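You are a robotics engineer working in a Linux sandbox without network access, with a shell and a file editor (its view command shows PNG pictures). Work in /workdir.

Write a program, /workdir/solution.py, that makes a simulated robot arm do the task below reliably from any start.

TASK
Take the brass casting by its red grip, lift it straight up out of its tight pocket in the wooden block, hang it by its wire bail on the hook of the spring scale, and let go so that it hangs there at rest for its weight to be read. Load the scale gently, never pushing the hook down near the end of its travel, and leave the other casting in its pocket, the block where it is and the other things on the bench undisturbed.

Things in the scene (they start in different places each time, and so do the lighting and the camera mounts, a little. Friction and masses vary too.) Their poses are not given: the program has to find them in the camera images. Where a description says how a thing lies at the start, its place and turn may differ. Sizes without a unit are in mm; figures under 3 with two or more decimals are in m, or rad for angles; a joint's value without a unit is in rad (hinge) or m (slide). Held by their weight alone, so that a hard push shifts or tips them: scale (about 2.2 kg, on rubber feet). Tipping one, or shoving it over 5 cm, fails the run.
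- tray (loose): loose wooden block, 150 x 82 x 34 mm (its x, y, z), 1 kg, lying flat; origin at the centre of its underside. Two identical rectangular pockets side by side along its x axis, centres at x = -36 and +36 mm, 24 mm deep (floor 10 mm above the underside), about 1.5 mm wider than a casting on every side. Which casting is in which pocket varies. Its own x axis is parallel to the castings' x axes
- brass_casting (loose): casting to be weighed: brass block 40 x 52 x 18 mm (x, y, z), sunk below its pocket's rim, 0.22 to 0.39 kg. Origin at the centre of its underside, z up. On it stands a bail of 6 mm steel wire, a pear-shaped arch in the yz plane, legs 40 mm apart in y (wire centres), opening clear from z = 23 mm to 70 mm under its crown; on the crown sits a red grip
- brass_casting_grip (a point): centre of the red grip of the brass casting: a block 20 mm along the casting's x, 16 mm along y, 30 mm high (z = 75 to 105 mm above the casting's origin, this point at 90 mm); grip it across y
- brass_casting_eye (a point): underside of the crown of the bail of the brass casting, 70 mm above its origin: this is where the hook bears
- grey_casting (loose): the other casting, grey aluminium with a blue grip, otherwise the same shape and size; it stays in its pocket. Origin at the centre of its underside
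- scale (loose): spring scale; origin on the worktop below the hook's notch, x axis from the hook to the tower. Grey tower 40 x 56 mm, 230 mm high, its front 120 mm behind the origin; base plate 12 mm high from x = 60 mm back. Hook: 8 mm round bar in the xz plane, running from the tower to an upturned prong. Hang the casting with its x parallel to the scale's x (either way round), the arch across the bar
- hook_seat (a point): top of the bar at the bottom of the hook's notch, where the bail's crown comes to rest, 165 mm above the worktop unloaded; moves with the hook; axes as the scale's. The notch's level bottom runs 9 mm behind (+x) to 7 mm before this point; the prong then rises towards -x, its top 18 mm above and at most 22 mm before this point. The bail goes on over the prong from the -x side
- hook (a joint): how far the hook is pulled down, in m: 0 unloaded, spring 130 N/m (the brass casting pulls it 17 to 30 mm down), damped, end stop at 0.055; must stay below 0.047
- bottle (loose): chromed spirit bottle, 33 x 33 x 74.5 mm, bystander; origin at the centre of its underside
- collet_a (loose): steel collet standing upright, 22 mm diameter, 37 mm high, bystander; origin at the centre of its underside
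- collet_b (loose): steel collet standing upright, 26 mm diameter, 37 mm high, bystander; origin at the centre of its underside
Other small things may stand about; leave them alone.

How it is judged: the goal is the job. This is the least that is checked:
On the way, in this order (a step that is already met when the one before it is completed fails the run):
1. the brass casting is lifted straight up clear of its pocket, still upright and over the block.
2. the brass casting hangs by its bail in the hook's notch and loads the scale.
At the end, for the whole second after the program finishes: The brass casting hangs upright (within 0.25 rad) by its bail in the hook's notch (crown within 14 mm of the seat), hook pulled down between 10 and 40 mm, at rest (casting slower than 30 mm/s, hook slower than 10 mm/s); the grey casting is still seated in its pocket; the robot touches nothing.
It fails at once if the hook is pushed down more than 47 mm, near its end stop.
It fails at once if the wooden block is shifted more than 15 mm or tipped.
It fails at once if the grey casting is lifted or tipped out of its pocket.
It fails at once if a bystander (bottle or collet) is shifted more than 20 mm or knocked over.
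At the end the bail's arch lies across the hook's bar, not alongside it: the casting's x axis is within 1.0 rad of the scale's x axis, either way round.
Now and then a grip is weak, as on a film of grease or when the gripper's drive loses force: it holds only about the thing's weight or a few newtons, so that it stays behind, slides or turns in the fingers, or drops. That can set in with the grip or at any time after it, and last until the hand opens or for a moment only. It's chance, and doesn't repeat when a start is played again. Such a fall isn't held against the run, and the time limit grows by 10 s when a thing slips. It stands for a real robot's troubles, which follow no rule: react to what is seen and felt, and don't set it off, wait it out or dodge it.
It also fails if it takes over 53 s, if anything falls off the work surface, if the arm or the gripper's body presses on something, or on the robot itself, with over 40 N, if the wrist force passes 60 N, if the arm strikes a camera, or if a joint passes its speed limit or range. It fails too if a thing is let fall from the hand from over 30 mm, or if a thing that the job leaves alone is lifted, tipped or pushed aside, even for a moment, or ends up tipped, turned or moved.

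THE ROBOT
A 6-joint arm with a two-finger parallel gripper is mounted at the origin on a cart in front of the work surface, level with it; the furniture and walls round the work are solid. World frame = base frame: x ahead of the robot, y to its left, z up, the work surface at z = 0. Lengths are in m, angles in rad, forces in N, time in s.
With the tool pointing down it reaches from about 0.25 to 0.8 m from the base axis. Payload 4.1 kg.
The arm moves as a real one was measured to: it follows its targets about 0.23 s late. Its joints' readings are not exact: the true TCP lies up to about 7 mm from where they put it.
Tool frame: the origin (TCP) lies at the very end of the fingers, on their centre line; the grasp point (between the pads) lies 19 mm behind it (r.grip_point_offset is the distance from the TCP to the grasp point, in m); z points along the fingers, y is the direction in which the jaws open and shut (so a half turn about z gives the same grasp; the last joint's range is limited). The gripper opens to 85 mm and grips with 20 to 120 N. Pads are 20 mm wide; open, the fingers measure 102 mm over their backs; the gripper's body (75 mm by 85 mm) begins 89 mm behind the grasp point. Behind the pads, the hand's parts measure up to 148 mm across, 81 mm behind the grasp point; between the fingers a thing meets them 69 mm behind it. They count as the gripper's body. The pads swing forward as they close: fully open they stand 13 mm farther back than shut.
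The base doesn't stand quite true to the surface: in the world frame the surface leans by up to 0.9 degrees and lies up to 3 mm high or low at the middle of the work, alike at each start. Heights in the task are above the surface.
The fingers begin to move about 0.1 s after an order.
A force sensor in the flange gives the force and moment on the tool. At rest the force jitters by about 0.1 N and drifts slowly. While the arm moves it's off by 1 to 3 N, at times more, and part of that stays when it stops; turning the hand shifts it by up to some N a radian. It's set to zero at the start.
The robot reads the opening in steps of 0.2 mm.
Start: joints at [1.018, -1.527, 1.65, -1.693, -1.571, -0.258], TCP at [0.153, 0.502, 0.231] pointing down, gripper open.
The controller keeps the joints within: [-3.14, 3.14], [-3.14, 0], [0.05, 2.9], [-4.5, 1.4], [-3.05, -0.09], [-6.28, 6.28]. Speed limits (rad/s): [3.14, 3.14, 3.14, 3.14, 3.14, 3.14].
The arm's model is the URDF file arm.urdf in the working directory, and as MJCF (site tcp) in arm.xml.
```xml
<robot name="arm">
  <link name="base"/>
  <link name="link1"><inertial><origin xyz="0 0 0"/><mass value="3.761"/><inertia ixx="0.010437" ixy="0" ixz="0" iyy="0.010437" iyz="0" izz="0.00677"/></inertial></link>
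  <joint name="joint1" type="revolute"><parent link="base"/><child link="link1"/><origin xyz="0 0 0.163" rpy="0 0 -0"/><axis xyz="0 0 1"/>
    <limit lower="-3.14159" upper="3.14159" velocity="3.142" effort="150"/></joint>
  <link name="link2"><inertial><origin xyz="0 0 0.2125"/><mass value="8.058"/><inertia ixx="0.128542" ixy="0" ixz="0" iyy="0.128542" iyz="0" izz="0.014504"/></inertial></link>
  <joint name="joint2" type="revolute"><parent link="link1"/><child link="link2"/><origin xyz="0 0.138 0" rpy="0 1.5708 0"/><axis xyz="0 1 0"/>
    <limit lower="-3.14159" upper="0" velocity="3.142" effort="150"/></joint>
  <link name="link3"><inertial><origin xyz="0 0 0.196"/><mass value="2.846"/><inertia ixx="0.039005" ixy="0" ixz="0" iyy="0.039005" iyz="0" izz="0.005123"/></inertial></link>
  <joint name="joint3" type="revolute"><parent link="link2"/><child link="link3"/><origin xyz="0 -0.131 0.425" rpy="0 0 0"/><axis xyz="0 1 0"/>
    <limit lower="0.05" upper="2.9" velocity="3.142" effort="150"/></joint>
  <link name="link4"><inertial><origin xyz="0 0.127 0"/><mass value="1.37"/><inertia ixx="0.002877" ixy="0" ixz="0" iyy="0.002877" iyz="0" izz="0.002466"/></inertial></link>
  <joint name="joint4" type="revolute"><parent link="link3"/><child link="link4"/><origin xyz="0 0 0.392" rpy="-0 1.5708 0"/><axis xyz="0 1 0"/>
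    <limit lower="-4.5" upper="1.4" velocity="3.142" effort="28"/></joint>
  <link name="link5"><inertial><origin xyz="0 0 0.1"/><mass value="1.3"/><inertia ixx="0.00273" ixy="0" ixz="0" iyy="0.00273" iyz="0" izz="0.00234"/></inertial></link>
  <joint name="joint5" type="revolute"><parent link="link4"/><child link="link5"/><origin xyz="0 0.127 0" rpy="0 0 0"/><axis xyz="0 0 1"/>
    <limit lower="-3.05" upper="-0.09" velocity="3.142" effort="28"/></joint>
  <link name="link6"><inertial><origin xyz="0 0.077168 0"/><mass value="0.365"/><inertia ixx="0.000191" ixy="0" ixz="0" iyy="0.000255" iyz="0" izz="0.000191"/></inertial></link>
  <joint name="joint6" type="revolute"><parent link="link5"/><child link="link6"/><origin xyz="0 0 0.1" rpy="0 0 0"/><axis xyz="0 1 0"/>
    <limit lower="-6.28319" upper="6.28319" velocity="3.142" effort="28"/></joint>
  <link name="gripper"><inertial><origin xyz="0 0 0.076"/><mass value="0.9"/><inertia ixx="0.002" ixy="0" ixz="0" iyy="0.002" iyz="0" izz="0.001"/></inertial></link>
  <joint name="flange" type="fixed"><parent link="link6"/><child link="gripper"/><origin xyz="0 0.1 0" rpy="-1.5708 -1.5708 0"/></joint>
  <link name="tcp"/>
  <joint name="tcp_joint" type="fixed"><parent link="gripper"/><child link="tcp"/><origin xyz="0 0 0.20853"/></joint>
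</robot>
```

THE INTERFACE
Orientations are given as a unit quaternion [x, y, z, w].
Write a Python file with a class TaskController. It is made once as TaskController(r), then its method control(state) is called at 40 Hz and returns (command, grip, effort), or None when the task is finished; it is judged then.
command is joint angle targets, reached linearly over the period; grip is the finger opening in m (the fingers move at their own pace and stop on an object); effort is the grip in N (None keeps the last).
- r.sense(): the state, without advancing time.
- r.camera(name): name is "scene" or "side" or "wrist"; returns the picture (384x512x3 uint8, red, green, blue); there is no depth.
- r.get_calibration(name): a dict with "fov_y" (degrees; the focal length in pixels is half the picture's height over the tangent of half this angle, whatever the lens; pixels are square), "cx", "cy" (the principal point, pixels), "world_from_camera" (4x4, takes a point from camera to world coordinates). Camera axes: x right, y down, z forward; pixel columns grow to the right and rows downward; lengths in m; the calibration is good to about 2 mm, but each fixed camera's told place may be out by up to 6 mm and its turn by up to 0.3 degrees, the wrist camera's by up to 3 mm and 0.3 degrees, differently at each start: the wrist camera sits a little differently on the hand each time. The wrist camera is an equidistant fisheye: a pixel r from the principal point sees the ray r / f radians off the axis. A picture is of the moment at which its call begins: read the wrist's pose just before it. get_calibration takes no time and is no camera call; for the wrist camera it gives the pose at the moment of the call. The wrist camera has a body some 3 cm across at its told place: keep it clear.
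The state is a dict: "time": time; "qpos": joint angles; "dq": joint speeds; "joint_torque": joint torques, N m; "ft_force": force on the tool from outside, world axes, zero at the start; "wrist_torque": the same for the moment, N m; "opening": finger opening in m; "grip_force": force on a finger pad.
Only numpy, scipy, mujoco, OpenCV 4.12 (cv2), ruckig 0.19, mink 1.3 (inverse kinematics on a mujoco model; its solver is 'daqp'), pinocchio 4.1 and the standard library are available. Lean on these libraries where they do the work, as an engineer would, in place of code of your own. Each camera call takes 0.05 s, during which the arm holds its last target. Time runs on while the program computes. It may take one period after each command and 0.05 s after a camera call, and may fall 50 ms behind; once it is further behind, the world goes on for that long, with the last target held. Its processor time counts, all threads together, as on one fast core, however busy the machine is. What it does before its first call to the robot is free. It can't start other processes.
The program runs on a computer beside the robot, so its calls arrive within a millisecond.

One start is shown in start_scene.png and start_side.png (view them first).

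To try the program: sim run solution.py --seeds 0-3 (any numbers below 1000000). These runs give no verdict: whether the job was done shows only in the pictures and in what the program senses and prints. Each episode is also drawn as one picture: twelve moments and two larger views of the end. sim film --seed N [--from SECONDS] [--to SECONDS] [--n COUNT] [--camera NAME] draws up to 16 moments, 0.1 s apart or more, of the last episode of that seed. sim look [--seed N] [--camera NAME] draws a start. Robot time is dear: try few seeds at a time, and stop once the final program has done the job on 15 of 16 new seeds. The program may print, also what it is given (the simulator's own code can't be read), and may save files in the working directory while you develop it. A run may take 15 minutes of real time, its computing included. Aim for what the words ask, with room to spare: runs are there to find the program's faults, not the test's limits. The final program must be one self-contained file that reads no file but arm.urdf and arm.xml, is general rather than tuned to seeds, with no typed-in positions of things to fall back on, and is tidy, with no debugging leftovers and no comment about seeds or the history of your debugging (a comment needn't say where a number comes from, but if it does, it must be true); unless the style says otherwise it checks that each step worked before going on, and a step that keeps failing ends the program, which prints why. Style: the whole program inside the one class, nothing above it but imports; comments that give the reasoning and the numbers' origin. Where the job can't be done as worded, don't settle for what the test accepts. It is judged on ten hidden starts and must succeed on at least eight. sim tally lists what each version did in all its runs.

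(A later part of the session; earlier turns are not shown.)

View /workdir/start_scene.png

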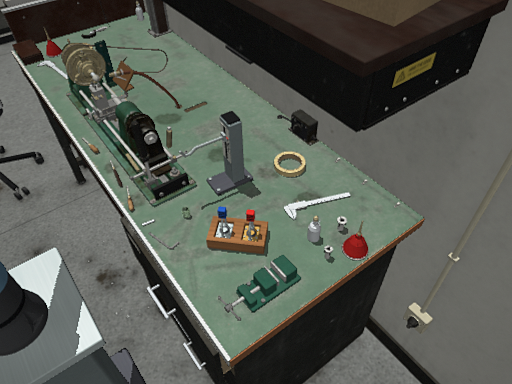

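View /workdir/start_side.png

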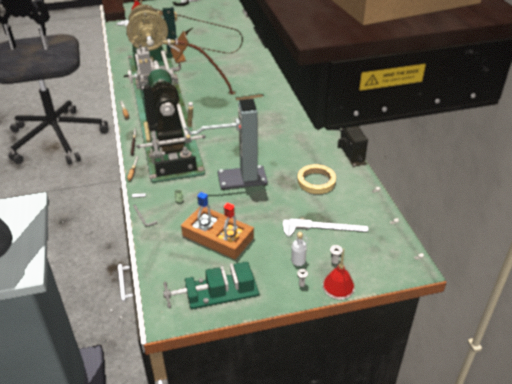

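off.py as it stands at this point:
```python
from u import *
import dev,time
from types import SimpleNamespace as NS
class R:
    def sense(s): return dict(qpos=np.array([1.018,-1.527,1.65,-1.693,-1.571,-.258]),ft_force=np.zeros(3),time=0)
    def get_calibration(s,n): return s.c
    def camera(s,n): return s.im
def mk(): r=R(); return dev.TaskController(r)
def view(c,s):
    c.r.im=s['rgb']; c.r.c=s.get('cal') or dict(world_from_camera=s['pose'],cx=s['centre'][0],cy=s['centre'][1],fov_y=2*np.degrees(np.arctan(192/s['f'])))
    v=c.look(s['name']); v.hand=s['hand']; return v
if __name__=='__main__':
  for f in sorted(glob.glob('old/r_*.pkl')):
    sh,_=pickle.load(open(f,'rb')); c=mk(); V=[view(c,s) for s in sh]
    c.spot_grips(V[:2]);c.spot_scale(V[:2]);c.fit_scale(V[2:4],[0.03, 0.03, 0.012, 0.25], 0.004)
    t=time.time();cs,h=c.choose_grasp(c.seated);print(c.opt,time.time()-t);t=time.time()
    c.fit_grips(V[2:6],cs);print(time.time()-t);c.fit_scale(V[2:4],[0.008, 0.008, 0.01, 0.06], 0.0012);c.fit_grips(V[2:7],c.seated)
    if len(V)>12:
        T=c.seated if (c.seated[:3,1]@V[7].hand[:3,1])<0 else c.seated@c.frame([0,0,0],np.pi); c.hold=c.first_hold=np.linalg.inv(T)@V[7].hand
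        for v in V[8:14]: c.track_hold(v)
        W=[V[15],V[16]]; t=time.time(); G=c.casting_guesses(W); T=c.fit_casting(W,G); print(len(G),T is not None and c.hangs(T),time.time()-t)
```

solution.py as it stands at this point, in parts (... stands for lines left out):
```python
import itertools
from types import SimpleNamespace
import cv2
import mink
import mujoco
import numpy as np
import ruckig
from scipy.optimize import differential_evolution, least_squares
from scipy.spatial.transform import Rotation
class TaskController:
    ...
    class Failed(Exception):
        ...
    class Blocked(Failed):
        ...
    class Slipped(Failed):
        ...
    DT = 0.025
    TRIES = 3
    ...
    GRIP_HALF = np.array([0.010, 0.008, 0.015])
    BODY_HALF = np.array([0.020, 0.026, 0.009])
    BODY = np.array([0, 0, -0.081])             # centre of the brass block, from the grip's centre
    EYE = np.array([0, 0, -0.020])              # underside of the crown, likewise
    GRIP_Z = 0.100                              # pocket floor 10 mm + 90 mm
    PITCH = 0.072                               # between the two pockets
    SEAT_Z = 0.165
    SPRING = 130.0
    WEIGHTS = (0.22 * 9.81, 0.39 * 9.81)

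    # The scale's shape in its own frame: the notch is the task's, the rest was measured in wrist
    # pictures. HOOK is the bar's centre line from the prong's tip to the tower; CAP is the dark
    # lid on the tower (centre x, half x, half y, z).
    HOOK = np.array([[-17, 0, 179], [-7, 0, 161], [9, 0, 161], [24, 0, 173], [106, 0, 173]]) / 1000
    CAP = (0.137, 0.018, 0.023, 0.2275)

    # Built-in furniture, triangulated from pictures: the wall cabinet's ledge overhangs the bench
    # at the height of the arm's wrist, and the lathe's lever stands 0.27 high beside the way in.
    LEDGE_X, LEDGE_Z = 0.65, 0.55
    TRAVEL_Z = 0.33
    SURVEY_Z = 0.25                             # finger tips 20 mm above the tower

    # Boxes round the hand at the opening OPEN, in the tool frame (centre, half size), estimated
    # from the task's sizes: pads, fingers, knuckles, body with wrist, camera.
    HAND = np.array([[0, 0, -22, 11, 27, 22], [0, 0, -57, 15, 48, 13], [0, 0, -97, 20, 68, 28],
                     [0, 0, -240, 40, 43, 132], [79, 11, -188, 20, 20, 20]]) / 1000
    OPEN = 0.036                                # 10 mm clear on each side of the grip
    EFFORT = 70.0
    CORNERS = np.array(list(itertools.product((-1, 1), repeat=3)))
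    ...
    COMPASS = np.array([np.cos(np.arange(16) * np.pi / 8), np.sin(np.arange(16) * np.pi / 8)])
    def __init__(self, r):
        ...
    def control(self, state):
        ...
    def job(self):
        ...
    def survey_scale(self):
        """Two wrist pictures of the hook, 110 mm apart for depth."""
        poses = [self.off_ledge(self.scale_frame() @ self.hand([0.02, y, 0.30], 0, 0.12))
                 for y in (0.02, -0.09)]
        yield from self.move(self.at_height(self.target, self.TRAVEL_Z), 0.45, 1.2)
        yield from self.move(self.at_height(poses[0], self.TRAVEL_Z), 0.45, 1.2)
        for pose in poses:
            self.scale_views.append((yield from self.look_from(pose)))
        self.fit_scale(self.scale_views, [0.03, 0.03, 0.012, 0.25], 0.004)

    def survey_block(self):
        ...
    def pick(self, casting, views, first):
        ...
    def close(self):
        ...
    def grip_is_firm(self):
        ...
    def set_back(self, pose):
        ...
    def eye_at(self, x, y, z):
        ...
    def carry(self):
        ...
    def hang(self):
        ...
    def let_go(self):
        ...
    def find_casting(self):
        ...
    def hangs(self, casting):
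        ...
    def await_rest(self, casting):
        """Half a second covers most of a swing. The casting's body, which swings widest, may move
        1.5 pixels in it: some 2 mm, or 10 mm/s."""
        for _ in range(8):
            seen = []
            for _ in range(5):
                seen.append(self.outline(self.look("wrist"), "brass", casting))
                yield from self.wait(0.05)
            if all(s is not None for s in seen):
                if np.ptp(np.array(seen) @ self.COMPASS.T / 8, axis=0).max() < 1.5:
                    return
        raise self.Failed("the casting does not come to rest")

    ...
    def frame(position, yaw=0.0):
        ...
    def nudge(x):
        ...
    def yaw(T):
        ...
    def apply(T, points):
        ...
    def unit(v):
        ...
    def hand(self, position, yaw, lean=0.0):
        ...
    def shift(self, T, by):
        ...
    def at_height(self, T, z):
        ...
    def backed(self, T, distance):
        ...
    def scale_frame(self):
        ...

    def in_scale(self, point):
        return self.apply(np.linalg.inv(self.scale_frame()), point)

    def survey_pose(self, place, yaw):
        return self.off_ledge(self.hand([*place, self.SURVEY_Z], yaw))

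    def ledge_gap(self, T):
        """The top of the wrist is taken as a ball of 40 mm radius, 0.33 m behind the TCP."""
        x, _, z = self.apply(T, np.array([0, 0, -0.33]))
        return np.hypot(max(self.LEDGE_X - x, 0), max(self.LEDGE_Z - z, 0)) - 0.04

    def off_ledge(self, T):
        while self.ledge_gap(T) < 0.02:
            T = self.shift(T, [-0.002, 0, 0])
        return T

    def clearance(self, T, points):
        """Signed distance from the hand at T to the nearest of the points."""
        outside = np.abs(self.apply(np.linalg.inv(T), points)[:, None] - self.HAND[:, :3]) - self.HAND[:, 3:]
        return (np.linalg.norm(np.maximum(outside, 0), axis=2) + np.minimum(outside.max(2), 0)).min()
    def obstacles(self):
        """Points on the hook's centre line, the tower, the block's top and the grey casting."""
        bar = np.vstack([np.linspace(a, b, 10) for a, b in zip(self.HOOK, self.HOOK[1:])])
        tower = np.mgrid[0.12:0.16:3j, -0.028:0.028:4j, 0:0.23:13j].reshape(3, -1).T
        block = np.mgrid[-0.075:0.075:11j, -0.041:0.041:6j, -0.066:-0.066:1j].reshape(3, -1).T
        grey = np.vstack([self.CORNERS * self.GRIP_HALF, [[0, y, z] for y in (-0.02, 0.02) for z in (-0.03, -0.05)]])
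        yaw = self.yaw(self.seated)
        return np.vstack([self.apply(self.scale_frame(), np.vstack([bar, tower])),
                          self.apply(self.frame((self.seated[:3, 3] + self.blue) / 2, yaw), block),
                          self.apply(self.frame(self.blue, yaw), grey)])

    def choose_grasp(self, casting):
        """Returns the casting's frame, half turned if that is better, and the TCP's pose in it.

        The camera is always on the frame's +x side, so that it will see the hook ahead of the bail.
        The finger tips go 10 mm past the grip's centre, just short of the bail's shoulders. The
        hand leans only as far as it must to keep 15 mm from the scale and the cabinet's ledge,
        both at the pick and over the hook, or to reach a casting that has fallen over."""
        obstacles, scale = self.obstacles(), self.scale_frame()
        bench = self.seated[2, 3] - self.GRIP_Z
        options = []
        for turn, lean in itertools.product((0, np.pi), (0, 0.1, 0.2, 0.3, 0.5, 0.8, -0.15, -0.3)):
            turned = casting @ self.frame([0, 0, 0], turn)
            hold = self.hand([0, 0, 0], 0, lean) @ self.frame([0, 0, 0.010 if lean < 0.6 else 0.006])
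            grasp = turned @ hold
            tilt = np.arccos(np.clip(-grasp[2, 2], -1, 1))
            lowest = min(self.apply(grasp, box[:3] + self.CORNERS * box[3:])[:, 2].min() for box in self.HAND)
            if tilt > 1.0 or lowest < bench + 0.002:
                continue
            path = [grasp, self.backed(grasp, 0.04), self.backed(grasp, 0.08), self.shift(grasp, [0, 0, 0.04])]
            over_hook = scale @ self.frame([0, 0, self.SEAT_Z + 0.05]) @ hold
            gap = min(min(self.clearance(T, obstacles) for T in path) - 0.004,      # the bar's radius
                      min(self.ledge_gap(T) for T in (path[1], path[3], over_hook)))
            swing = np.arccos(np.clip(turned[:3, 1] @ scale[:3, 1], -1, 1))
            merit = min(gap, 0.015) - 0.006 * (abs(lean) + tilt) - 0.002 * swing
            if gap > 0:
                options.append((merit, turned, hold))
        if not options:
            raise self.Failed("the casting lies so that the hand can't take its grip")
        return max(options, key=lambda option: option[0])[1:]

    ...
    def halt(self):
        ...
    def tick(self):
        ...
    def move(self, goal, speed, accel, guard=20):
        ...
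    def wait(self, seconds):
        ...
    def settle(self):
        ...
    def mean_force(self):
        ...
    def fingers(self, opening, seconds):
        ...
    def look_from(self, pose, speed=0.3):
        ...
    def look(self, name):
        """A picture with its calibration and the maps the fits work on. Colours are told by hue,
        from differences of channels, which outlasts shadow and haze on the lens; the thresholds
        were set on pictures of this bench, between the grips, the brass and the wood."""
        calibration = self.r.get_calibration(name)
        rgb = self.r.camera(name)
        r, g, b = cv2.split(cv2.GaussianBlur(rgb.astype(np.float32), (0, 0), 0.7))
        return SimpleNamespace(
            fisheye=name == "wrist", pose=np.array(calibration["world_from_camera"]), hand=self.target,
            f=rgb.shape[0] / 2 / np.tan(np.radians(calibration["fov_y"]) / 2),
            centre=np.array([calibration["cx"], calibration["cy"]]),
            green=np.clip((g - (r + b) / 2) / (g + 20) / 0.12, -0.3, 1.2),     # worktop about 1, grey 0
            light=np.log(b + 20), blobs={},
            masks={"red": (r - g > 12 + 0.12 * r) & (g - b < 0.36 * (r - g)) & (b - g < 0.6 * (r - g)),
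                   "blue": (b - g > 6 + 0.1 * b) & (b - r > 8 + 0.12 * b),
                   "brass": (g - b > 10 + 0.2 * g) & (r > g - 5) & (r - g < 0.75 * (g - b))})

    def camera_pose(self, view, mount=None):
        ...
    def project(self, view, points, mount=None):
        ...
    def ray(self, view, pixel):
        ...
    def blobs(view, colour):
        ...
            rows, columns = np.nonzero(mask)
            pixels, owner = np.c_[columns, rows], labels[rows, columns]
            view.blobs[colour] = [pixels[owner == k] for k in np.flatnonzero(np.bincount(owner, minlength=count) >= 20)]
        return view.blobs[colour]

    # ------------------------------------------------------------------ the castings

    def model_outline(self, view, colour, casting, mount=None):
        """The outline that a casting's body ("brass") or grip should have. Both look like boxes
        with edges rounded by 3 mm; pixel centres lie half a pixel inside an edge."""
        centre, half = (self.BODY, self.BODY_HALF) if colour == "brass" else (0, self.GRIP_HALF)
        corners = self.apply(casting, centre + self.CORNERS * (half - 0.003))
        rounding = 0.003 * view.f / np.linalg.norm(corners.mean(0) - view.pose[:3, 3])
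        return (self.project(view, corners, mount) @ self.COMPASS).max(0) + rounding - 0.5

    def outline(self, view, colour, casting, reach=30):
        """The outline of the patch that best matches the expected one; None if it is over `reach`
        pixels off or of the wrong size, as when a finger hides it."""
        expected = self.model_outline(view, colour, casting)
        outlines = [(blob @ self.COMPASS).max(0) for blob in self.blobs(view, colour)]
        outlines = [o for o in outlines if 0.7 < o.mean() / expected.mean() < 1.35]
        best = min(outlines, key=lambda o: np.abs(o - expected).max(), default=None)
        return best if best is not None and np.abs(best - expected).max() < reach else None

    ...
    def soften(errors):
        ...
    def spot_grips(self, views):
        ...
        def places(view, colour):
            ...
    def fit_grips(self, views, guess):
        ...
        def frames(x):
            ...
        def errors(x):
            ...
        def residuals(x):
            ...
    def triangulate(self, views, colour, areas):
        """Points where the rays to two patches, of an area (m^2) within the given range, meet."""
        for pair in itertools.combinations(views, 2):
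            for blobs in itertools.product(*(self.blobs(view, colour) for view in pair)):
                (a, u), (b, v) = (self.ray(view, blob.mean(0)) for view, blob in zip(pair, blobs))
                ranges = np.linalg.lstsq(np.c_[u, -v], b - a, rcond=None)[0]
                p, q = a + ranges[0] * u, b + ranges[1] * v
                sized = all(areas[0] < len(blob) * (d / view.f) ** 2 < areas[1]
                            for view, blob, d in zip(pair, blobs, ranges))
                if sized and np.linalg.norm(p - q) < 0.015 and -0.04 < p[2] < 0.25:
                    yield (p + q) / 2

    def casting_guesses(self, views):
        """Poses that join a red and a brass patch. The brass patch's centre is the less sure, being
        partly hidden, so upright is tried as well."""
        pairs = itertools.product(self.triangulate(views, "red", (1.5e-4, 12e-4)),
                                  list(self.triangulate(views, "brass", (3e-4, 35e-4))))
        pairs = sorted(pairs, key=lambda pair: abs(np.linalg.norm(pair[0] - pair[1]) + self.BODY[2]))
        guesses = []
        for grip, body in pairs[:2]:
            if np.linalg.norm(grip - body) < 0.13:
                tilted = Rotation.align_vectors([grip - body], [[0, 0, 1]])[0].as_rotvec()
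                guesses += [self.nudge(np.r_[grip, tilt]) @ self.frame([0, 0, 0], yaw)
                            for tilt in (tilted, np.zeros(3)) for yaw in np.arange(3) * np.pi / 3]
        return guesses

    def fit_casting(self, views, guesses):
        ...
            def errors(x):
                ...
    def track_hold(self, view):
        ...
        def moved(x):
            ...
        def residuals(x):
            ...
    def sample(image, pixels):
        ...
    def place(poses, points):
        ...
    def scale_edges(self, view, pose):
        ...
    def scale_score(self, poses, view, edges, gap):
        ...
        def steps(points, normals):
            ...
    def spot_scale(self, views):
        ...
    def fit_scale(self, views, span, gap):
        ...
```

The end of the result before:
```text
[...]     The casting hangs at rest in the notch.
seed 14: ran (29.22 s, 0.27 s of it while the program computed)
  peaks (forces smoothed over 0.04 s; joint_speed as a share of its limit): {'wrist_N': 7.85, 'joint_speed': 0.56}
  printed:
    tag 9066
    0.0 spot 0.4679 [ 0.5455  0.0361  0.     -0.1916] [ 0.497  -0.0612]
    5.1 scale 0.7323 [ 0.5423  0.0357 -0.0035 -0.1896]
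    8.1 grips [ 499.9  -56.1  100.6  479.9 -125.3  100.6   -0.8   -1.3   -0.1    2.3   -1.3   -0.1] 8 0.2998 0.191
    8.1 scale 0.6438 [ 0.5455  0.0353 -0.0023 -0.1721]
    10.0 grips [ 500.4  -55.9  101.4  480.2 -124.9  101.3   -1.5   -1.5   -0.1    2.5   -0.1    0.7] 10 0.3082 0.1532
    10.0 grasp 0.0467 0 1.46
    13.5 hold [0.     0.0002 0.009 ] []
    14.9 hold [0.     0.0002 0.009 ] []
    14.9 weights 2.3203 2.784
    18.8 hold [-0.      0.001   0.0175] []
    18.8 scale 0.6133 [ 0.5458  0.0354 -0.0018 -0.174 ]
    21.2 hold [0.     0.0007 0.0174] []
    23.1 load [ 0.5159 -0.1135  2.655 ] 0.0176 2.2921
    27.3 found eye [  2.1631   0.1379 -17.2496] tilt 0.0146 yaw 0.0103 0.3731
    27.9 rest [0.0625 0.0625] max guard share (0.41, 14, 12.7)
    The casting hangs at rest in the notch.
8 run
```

```bash
cd /workdir; ls -t pics | head -8; python - <<'E'
from off import *
sh,tr=pickle.load(open('d/r_8827.pkl','rb')); c=mk(); ims=[]
print([(round(s['t'],1),s['hand'][:3,3],round(c.yaw(s['hand']),2)) for s in sh[4:15]])
for s in sh[4:7]+sh[11:15]+sh[2:3]:
    v=view(c,s); im=s['rgb'][...,::-1].copy()
    for col,cc in (('red',(0,255,0)),('blue',(0,255,255)),('brass',(255,0,255))):
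        for b in c.blobs(v,col): cv2.polylines(im,[cv2.convexHull(b.astype(np.int32))],True,cc)
    ims.append(im)
cv2.imwrite('m.png',np.vstack([np.hstack(ims[:4]),np.hstack(ims[4:8])]))
E
cp $(ls -t pics/film_*_13.png | head -1) m2.png
```

View /workdir/m.png

View /workdir/m2.png

```text
film_25_104.png
film_25_103.png
film_25_14.png
film_25_13.png
film_25_12.png
film_25_11.png
film_25_10.png
film_25_5.png
[(6.4, array([0.5603, 0.0107, 0.25  ]), np.float64(-0.19)), (8.1, array([0.5603, 0.0107, 0.25  ]), np.float64(-1.29)), (11.8, array([0.5644, 0.0165, 0.1302]), np.float64(1.84)), (16.7, array([0.5633, 0.0207, 0.1027]), np.float64(1.84)), (18.1, array([0.5633, 0.0207, 0.1307]), np.float64(1.84)), (21.4, array([0.5537, 0.0639, 0.2077]), np.float64(0.3)), (23.9, array([0.6038, 0.0793, 0.183 ]), np.float64(0.3)), (29.2, array([0.5895, 0.078 , 0.25  ]), np.float64(0.3)), (30.8, array([0.5895, 0.078 , 0.25  ]), np.float64(-0.6)), (32.7, array([0.5395, 0.078 , 0.31  ]), np.float64(0.9)), (35.0, array([0.5395, 0.078 , 0.31  ]), np.float64(-1.3))]
tag 1108
```

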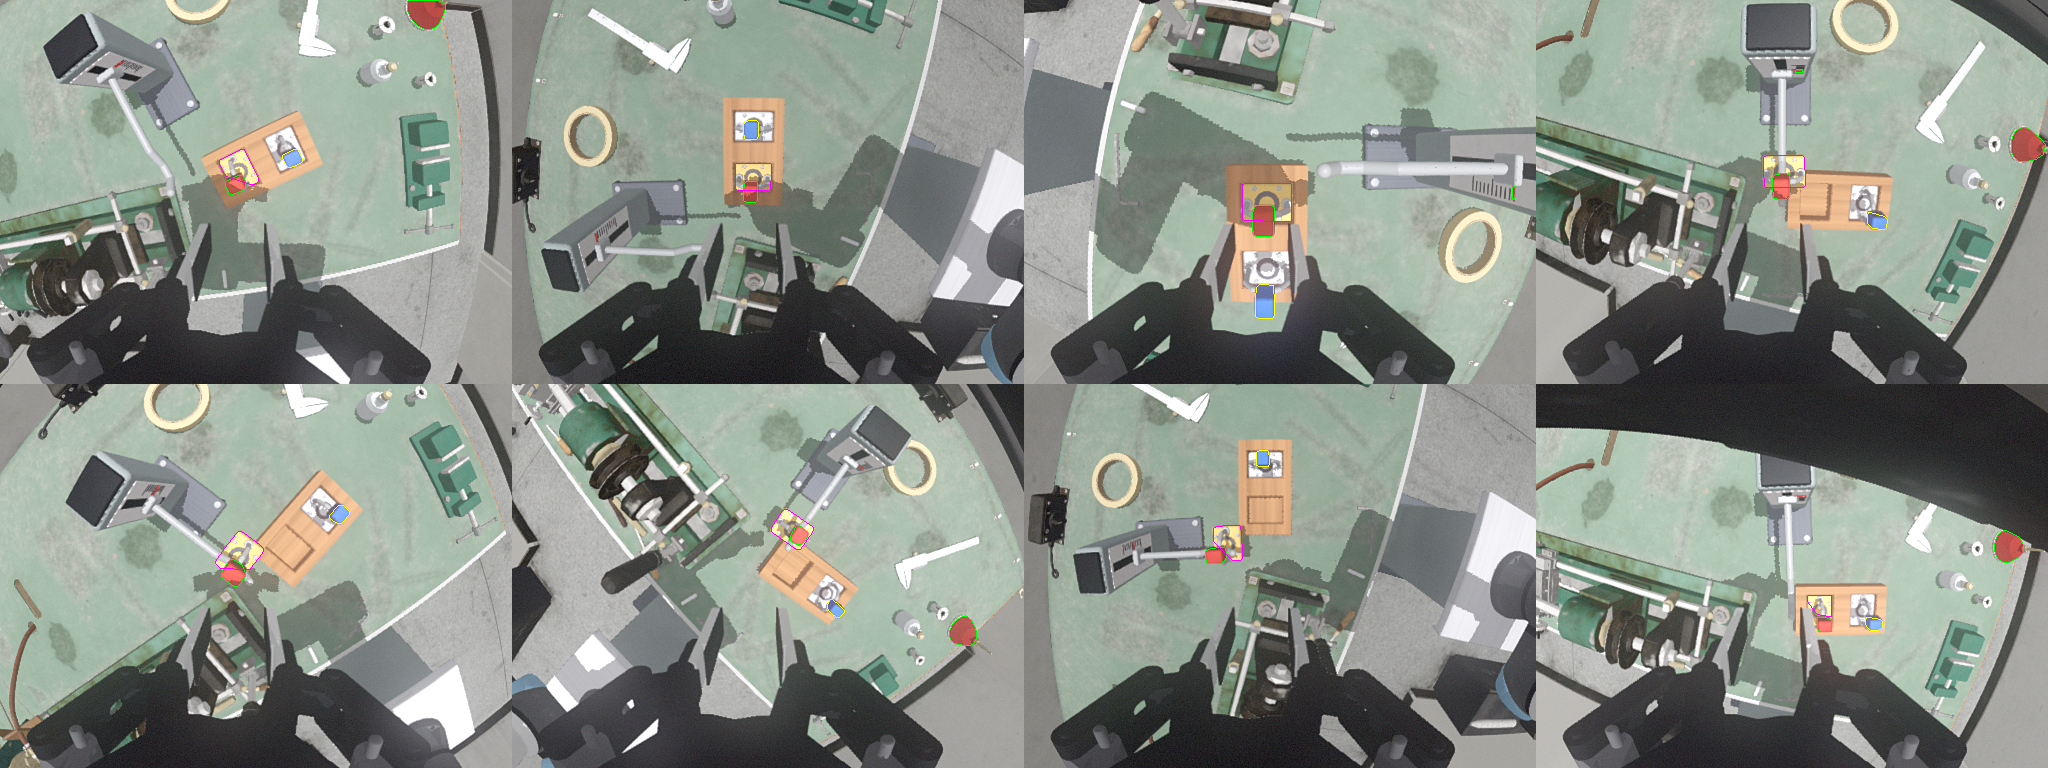

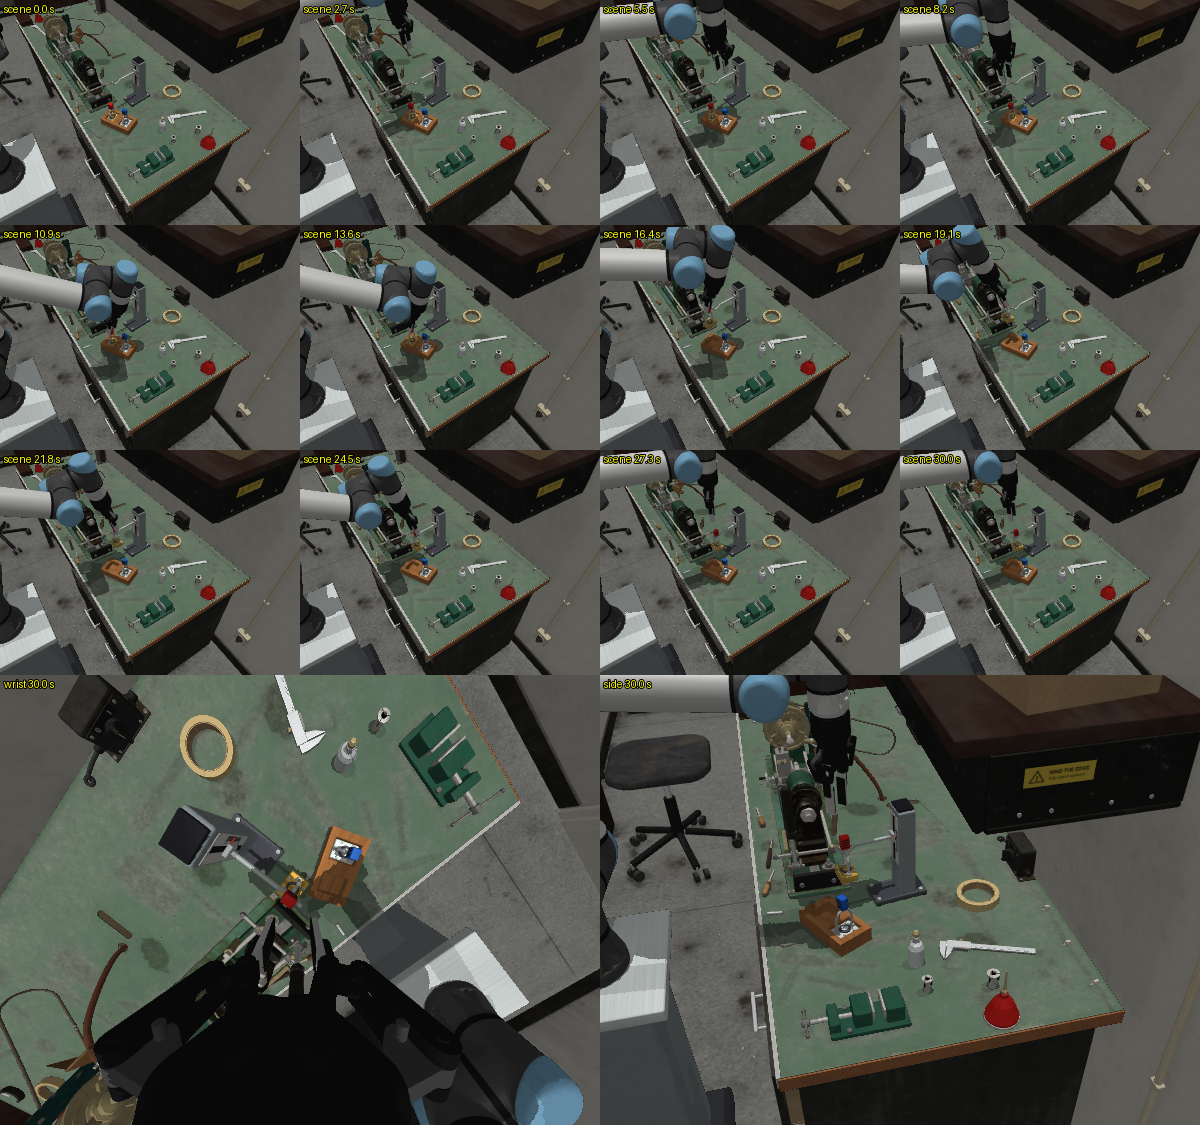

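```bash
cd /workdir; python - <<'E'
from off import *
sh,tr=pickle.load(open('d/r_8827.pkl','rb')); c=mk(); s=sh[11]; c.mount=s['mount'];c.seated=s['seated'];c.scale=s['scale']
V=[view(c,s) for s in sh[11:15]]
for n in (2,3):
  print(list(c.triangulate(V[:n],'red',(1.5e-4,12e-4))),list(c.triangulate(V[:n],'brass',(3e-4,35e-4))), c.fit_casting(V[:n],c.casting_guesses(V[:n])))
for v in V: print([len(b) for b in c.blobs(v,'red')],[len(b) for b in c.blobs(v,'brass')])
# cabinet's lower front edge
v=view(c,sh[2]); print(v.pose[:3,3])
for uv in [(5,42),(130,45),(250,65),(400,105),(505,150)]:
    o,d=c.ray(v,np.array(uv,float)); print(o+d*(0.41-o[2])/d[2])
ims=[sh[2]['rgb'],sh[3]['rgb']]
sh2,_=pickle.load(open('d/r_7394.pkl','rb'));sh3,_=pickle.load(open('d/r_5544.pkl','rb'))
ims=[cv2.resize((255*(i/255.)**.5).astype(np.uint8),None,fx=1.9,fy=1.9) for i in ims+[sh2[0]['rgb'],sh2[1]['rgb']]]
cv2.imwrite('m.png',np.vstack([np.hstack(ims[:2]),np.hstack(ims[2:])])[...,::-1])
E
```

View /workdir/m.png

```text
tag 7805
[array([0.6027, 0.0789, 0.1609])] [array([0.6008, 0.0759, 0.03  ])] None
[array([0.6027, 0.0789, 0.1609]), array([0.6028, 0.0786, 0.161 ]), array([0.6027, 0.0786, 0.1623])] [array([0.6008, 0.0759, 0.03  ]), array([0.6002, 0.0767, 0.0229]), array([0.6002, 0.0774, 0.021 ])] None
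[30, 893, 433] [441]
[448] [546]
[247, 637] [340]
[317] [415]
[0.6685 0.0983 0.4963]
[0.6916 0.2074 0.41  ]
[0.6937 0.1457 0.41  ]
[0.6944 0.1066 0.41  ]
[0.697  0.0583 0.41  ]
[0.6992 0.0061 0.41  ]
```

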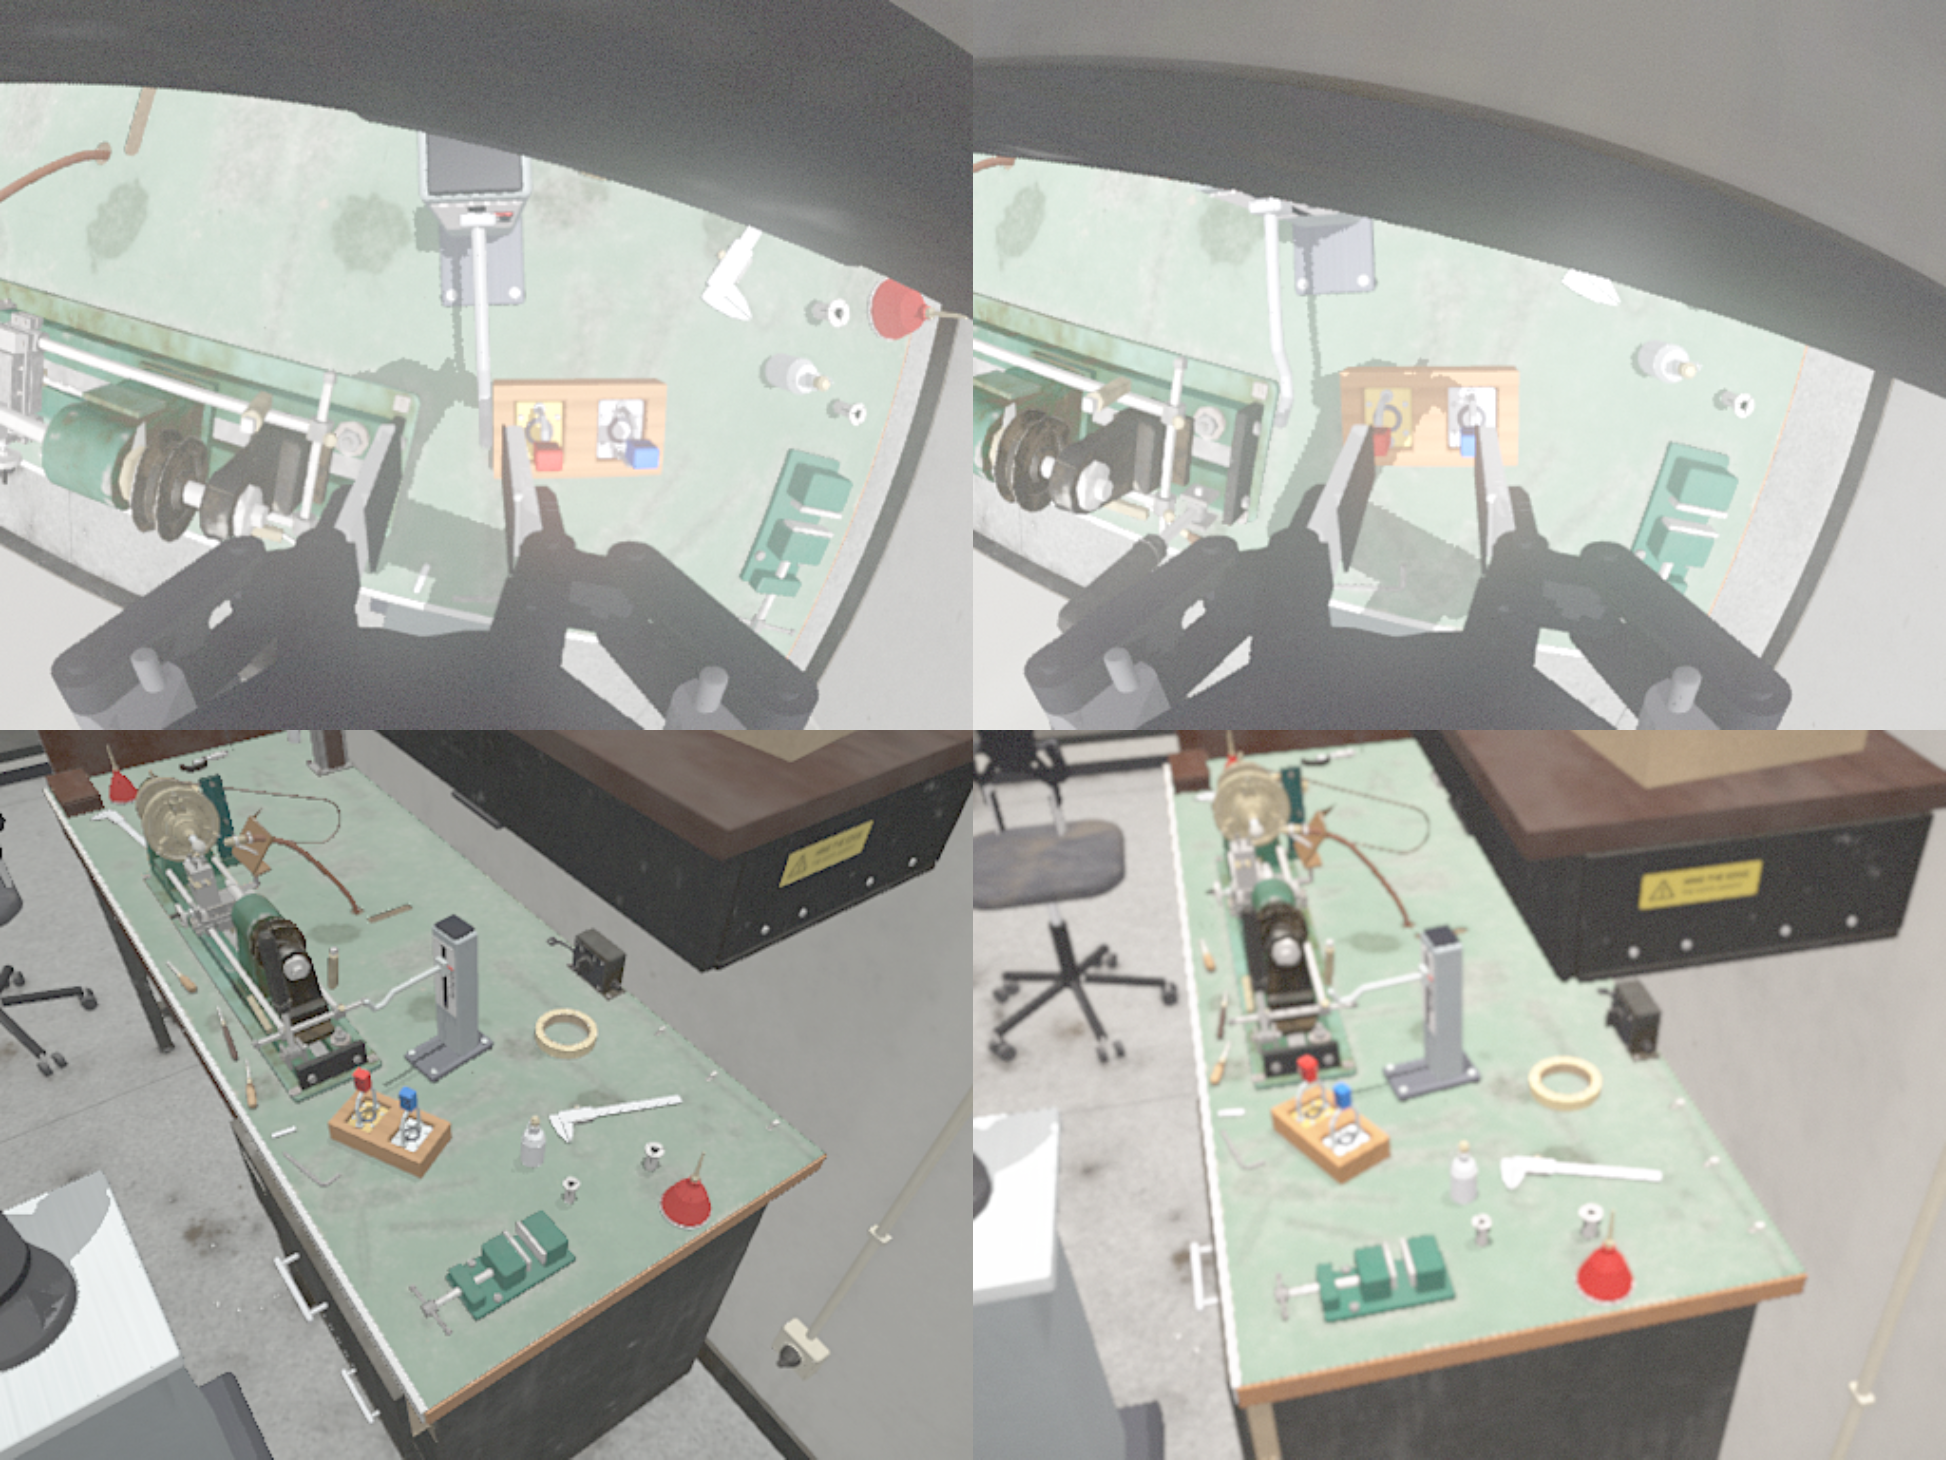

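```bash
cd /workdir; python - <<'E'
s=open('solution.py').read()
def rep(a,b,n=1):
    global s
    assert a in s,a
    s=s.replace(a,b)
rep('''    # Built-in furniture, triangulated from pictures: the wall cabinet's ledge overhangs the bench
    # at the height of the arm's wrist, and the lathe's lever stands 0.27 high beside the way in.
    LEDGE_X, LEDGE_Z = 0.65, 0.55
    TRAVEL_Z = 0.33
''','''    # Fixed furniture to keep clear of, triangulated from pictures. The wall cabinet overhangs the
    # bench: these are (x, z) of the lower front edges of its ledge and of its doors. The lathe's
    # lever stands up beside the way to the hook.
    LEDGE, DOOR = (0.65, 0.55), (0.69, 0.41)
    LEVER = np.linspace([0.443, 0.152, 0.15], [0.442, 0.165, 0.27], 9)
    TRAVEL_Z = 0.33                             # finger tips 60 mm above the lever
''')
a=s.index("    def ledge_gap"); b=s.index("    def off_ledge")
s=s[:a]+'''    def ledge_gap(self, T):
        """Room between the cabinet and the top of the wrist (taken as a ball of 40 mm radius,
        0.33 m behind the TCP) or the camera."""
        def gap(point, edge):
            return np.linalg.norm(np.maximum(edge - self.apply(T, point)[::2], 0))

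        return min(gap(np.array([0, 0, -0.33]), self.LEDGE) - 0.04, gap(self.HAND[-1, :3], self.DOOR) - 0.017)

'''+s[b:]
s=s.replace('ledge_gap','cabinet_gap').replace('off_ledge','off_cabinet')
rep("self.hand([0.02, y, 0.30], 0, 0.12)","self.hand([-0.01, y, 0.30], 0, 0.12)")
rep('''"""Points on the hook's centre line, the tower, the block's top and the grey casting."""''','''"""Points on the hook's centre line, the tower, the block's top, the grey casting, the lever."""''')
rep("self.apply(self.frame(self.blue, yaw), grey)])","self.apply(self.frame(self.blue, yaw), grey), self.LEVER])")
rep("keep 15 mm from the scale and the cabinet's ledge,\n","keep 15 mm from the scale and the furniture,\n")
rep('''                      min(self.cabinet_gap(T) for T in (path[1], path[3], over_hook)))
            swing = np.arccos(np.clip(turned[:3, 1] @ scale[:3, 1], -1, 1))
            merit = min(gap, 0.015) - 0.006 * (abs(lean) + tilt) - 0.002 * swing
''','''                      min(self.cabinet_gap(T) for T in (path[1], path[3], over_hook)),
                      self.clearance(self.shift(over_hook, -0.05 * scale[:3, 0]), self.LEVER) - 0.01)
            # Among roomy grasps, the one that needs the least turning, to the hook and from here.
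            swing, turning = np.arccos(np.clip([turned[:3, 1] @ scale[:3, 1], grasp[:3, 1] @ self.target[:3, 1]], -1, 1))
            merit = min(gap, 0.015) - 0.006 * (abs(lean) + tilt) - 0.002 * swing - 0.0006 * turning
''')
rep("(self.ray(view, blob.mean(0)) for view, blob in zip(pair, blobs))","(self.ray(view, self.middle(self.extent(blob))) for view, blob in zip(pair, blobs))")
rep("outlines = [(blob @ self.COMPASS).max(0) for blob","outlines = [self.extent(blob) for blob")
rep("return (self.project(view, corners, mount) @ self.COMPASS).max(0) + rounding - 0.5","return self.extent(self.project(view, corners, mount)) + rounding - 0.5")
rep("    def model_outline(",'''    def extent(self, pixels):
        return (pixels @ self.COMPASS).max(0)

    def middle(self, outline):
        """The centre of an outline; unlike a centroid it ignores holes in the patch."""
        return outline @ self.COMPASS.T / 8

    def model_outline(''')
rep("np.ptp(np.array(seen) @ self.COMPASS.T / 8, axis=0).max()","np.ptp(self.middle(np.array(seen)), axis=0).max()")
rep("np.linalg.norm(grip - body) < 0.13","np.linalg.norm(grip - body) < 0.16")
rep('"brass", (3e-4, 35e-4)','"brass", (2e-4, 35e-4)')
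rep("g - b > 10 + 0.2 * g","g - b > 10 + 0.17 * g")
open('solution.py','w').write(s)
E
cat > inj.py <<'E'

Dev=TaskController
class TaskController(Dev):
    done=False; spoof=False
    def mode(s): return MODES.get(s.tag)
    def control(s,st):
        if s.spoof: st=dict(st,opening=0.012,grip_force=70.)
        c=super().control(st)
        if c and s.spoof: c=(c[0],max(c[1],0.0195),c[2])
        if s.spoof and s.grip>0.03 and s.hold is None and s.done: s.spoof=False
        return c
    def close(s):
        if s.mode()=='stay' and not s.done:
            s.spoof=True; yield from s.wait(.8); s.grip=.002; s.done=True; return
        if s.mode()=='slide' and not s.done:
            s.g0=s.target
            yield from s.move(s.shift(s.target,[0,0,.013]),.05,.5); yield from s.settle()
        yield from super().close()
    def pick(s,c,v,first):
        if s.mode()=='slide' and not s.done:
            th=s.track_hold; s.track_hold=lambda v:0; sh=s.shift
            s.shift=lambda T,by: sh(T,np.add(by,[0,0,.013*(s.hold is not None and by[2] in (.012,.04))]))
            yield from super().pick(c,v,first); s.track_hold=th; s.shift=sh; s.done=True
        else: yield from super().pick(c,v,first)
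    def hang(s):
        m=s.mode()
        if m in('table','topple','tip','block') and not s.done:
            s.done=True
            x,y={'table':(-.06,-.02),'tip':(-.028,0.0),'topple':(-.05,0.0),'block':(0,0)}[m]
            yield from s.move(s.eye_at(-.06,y,.04),.2,.5); up=s.target; h=s.hold
            S=s.scale_frame()
            if m=='topple':
                yield from s.move(S@s.frame([-.08,y,.16],0)@h,.3,1)
                yield from s.move(S@s.frame([-.11,y,.13],0)@s.nudge([0,0,0,0,-1.1,0])@h,.3,1)
                yield from s.move(S@s.frame([-.11,y,.052],0)@s.nudge([0,0,0,0,-1.25,0])@h,.2,1)
            else:
                yield from s.move(S@s.frame([-.06,y,.115],0)@h,.3,1)
                yield from s.move(S@s.frame([x,y,.105],.4*(m=='table'))@h,.2,1)
            yield from s.settle(); s.hold=None; s.guard=99; s.grip=s.OPEN; yield from s.wait(.5)
            yield from s.move(s.shift(s.target,S[:3,:3]@[-.06-x if m=='tip' else 0,0,.035]),.3,1,99)
            yield from s.move(up,.4,1.5,99); s.log('INJECTED',m)
            raise s.Slipped('injected')
        yield from super().hang()
MODES={5544:'stay',206:'table',1207:'slide',8429:'tip',997:'topple'}
E
python mkdev.py inj.py; sim run dev.py --seeds 5,10,11,12 | grep -v -e drawn -e spot -e " scale "
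```

```text
seed 5: ran (39.43 s, 0.36 s of it while the program computed)
  peaks (forces smoothed over 0.04 s; joint_speed as a share of its limit): {'wrist_N': 6.38, 'joint_speed': 0.56}
  printed:
    tag 5544
    8.0 grips [ 532.7  -88.5  100.3  521.5 -159.5  100.4   -1.     0.6    0.2   -0.7   -2.6    0.6] 8 0.3246 0.204
    9.9 grips [ 532.9  -88.   100.2  521.4 -159.   100.3   -1.7    0.8    0.2    0.2   -2.1    1.2] 10 0.3361 0.138
    9.9 grasp 0.023 0 1.33
    13.4 hold [0.0001 0.0125 0.0304] []
    Looking for the casting again: it slid in the fingers.
    17.9 found eye [ -21.7402 -166.5036  -81.5072] tilt 0.0 yaw 1.3319 0.3318
    20.2 grasp 0.023 0 1.33
    23.7 hold [-0.      0.0005  0.0152] []
    25.1 hold [-0.      0.0006  0.0166] []
    25.1 weights 2.6554 3.467
    28.9 hold [-0.      0.0002  0.0167] []
    31.2 hold [0.     0.0005 0.0197] []
    33.3 load [ 1.4011 -0.6779  2.9146] 0.0215 2.8012
    37.5 found eye [  2.6947  -0.2128 -15.2707] tilt 0.0212 yaw 0.0129 0.3075
    38.1 rest [0.0625 0.125 ] max guard share (0.38, 14, 22.9)
    The casting hangs at rest in the notch.
seed 10: ran (58.24 s, 0.39 s of it while the program computed)
  peaks (forces smoothed over 0.04 s; joint_speed as a share of its limit): {'wrist_N': 8.88, 'joint_speed': 0.56}
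  printed:
    tag 206
    8.1 grips [ 535.3 -149.8  100.9  464.7 -161.9  100.7    0.8   -1.7   -0.5    2.     1.3    1.5] 8 0.3949 0.1585
    10.0 grips [ 535.6 -149.9  100.4  464.9 -161.9  100.3    0.4   -1.7   -0.6    2.5    1.8    1.7] 10 0.3385 0.1195
    10.0 grasp 0.0411 0 0.63
    13.6 hold [0.0001 0.0106 0.0251] []
    Looking for the casting again: it slid in the fingers.
    18.3 found eye [ 112.3271 -130.8817  -81.4074] tilt 0.0 yaw 0.6288 0.3297
    20.7 grasp 0.0406 0 0.63
    24.2 hold [-0.     -0.0002  0.0031] []
    25.6 hold [-0.     -0.0001  0.0003] []
    25.6 weights 3.8077 3.9715
    32.3 INJECTED table
    Looking for the casting again: injected.
    36.1 found eye [-67.0749 -22.5581 -94.1439] tilt 0.0177 yaw 0.4219 0.2914
    38.6 grasp 0.0151 0 0.42
    43.6 hold [0.     0.0025 0.033 ] []
    44.9 hold [ 0.0001  0.0023 -0.0015] []
    44.9 weights 3.4205 3.6497
    47.5 hold [ 0.      0.0034 -0.0023] []
    49.9 hold [0.     0.0032 0.0011] []
    52.1 load [-0.8649 -0.6783  4.1528] 0.0252 3.2751
    56.3 found eye [  4.0047  -0.2901 -21.9593] tilt 0.0172 yaw 0.012 0.2874
    56.9 rest [0. 0.] max guard share (1.04, 6, 13.9)
    The casting hangs at rest in the notch.
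seed 11: ran (29.74 s, 0.27 s of it while the program computed)
  peaks (forces smoothed over 0.04 s; joint_speed as a share of its limit): {'wrist_N': 5.51, 'joint_speed': 0.56}
  printed:
    tag 1207
    8.0 grips [ 544.2  -87.4  102.1  563.3 -156.5  102.2   -1.6   -1.9   -0.4    2.4   -2.6    0.4] 8 0.3133 -0.0332
    9.9 grips [ 544.4  -87.5  102.4  563.5 -156.4  102.8   -1.4   -2.1   -0.6    1.9   -3.1    0.1] 10 0.3434 -0.0919
    9.9 grasp 0.0464 0 1.56
    15.7 weights 2.2821 2.5568
    19.6 hold [ 0.      0.0143 -0.0078] []
    22.0 hold [ 0.      0.0152 -0.0043] []
    23.8 load [ 0.5811 -0.3178  2.3644] 0.0166 2.1595
    27.8 found eye [  2.5914  -0.2685 -16.1112] tilt 0.0119 yaw 0.0121 0.4297
    28.4 rest [0.1067 0.0808] max guard share (0.41, 14, 13.5)
    The casting hangs at rest in the notch.
seed 12: stopped at 53.00 s: out of time (53.0 s, 0.33 s of it while the program computed)
  peaks (forces smoothed over 0.04 s; joint_speed as a share of its limit): {'wrist_N': 7.5, 'joint_speed': 0.56}
  printed:
    tag 8429
    7.9 grips [ 546.   -58.8  102.4  525.5 -127.9  102.6   -0.1   -0.4    0.1    0.4   -0.5    1.2] 8 0.2777 0.1565
    9.8 grips [ 546.3  -58.4  102.1  525.6 -127.5  102.5   -0.8   -0.2    0.     1.3    0.2    1.7] 10 0.2793 0.0914
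    9.8 grasp 0.0231 0 1.34
    13.3 hold [0.     0.0007 0.0104] []
    14.6 hold [0.     0.0008 0.0104] []
    14.6 weights 2.7891 2.4991
    21.4 INJECTED tip
    Looking for the casting again: injected.
    25.3 found eye [-38.3643  -0.2741 -94.3223] tilt 0.0135 yaw 0.0671 0.4181
    27.6 grasp 0.007 0.1 0.07
    31.1 hold [-0.0013  0.0079  0.0566] []
    Looking for the casting again: it slid in the fingers.
    36.8 found eye [-40.3898   1.8764 -96.933 ] tilt 0.0136 yaw 0.0682 0.39
    39.1 grasp 0.0063 0.1 0.07
    42.6 hold [0.     0.0006 0.0313] ['brass']
    44.0 hold [0.     0.0006 0.0311] ['brass']
    44.0 weights 2.3384 2.5771
    46.5 hold [0.     0.0013 0.0048] []
    48.9 hold [0.     0.0014 0.0052] []
    50.8 load [-0.623  -0.7786  1.5234] 0.0169 2.1977
4 run
```

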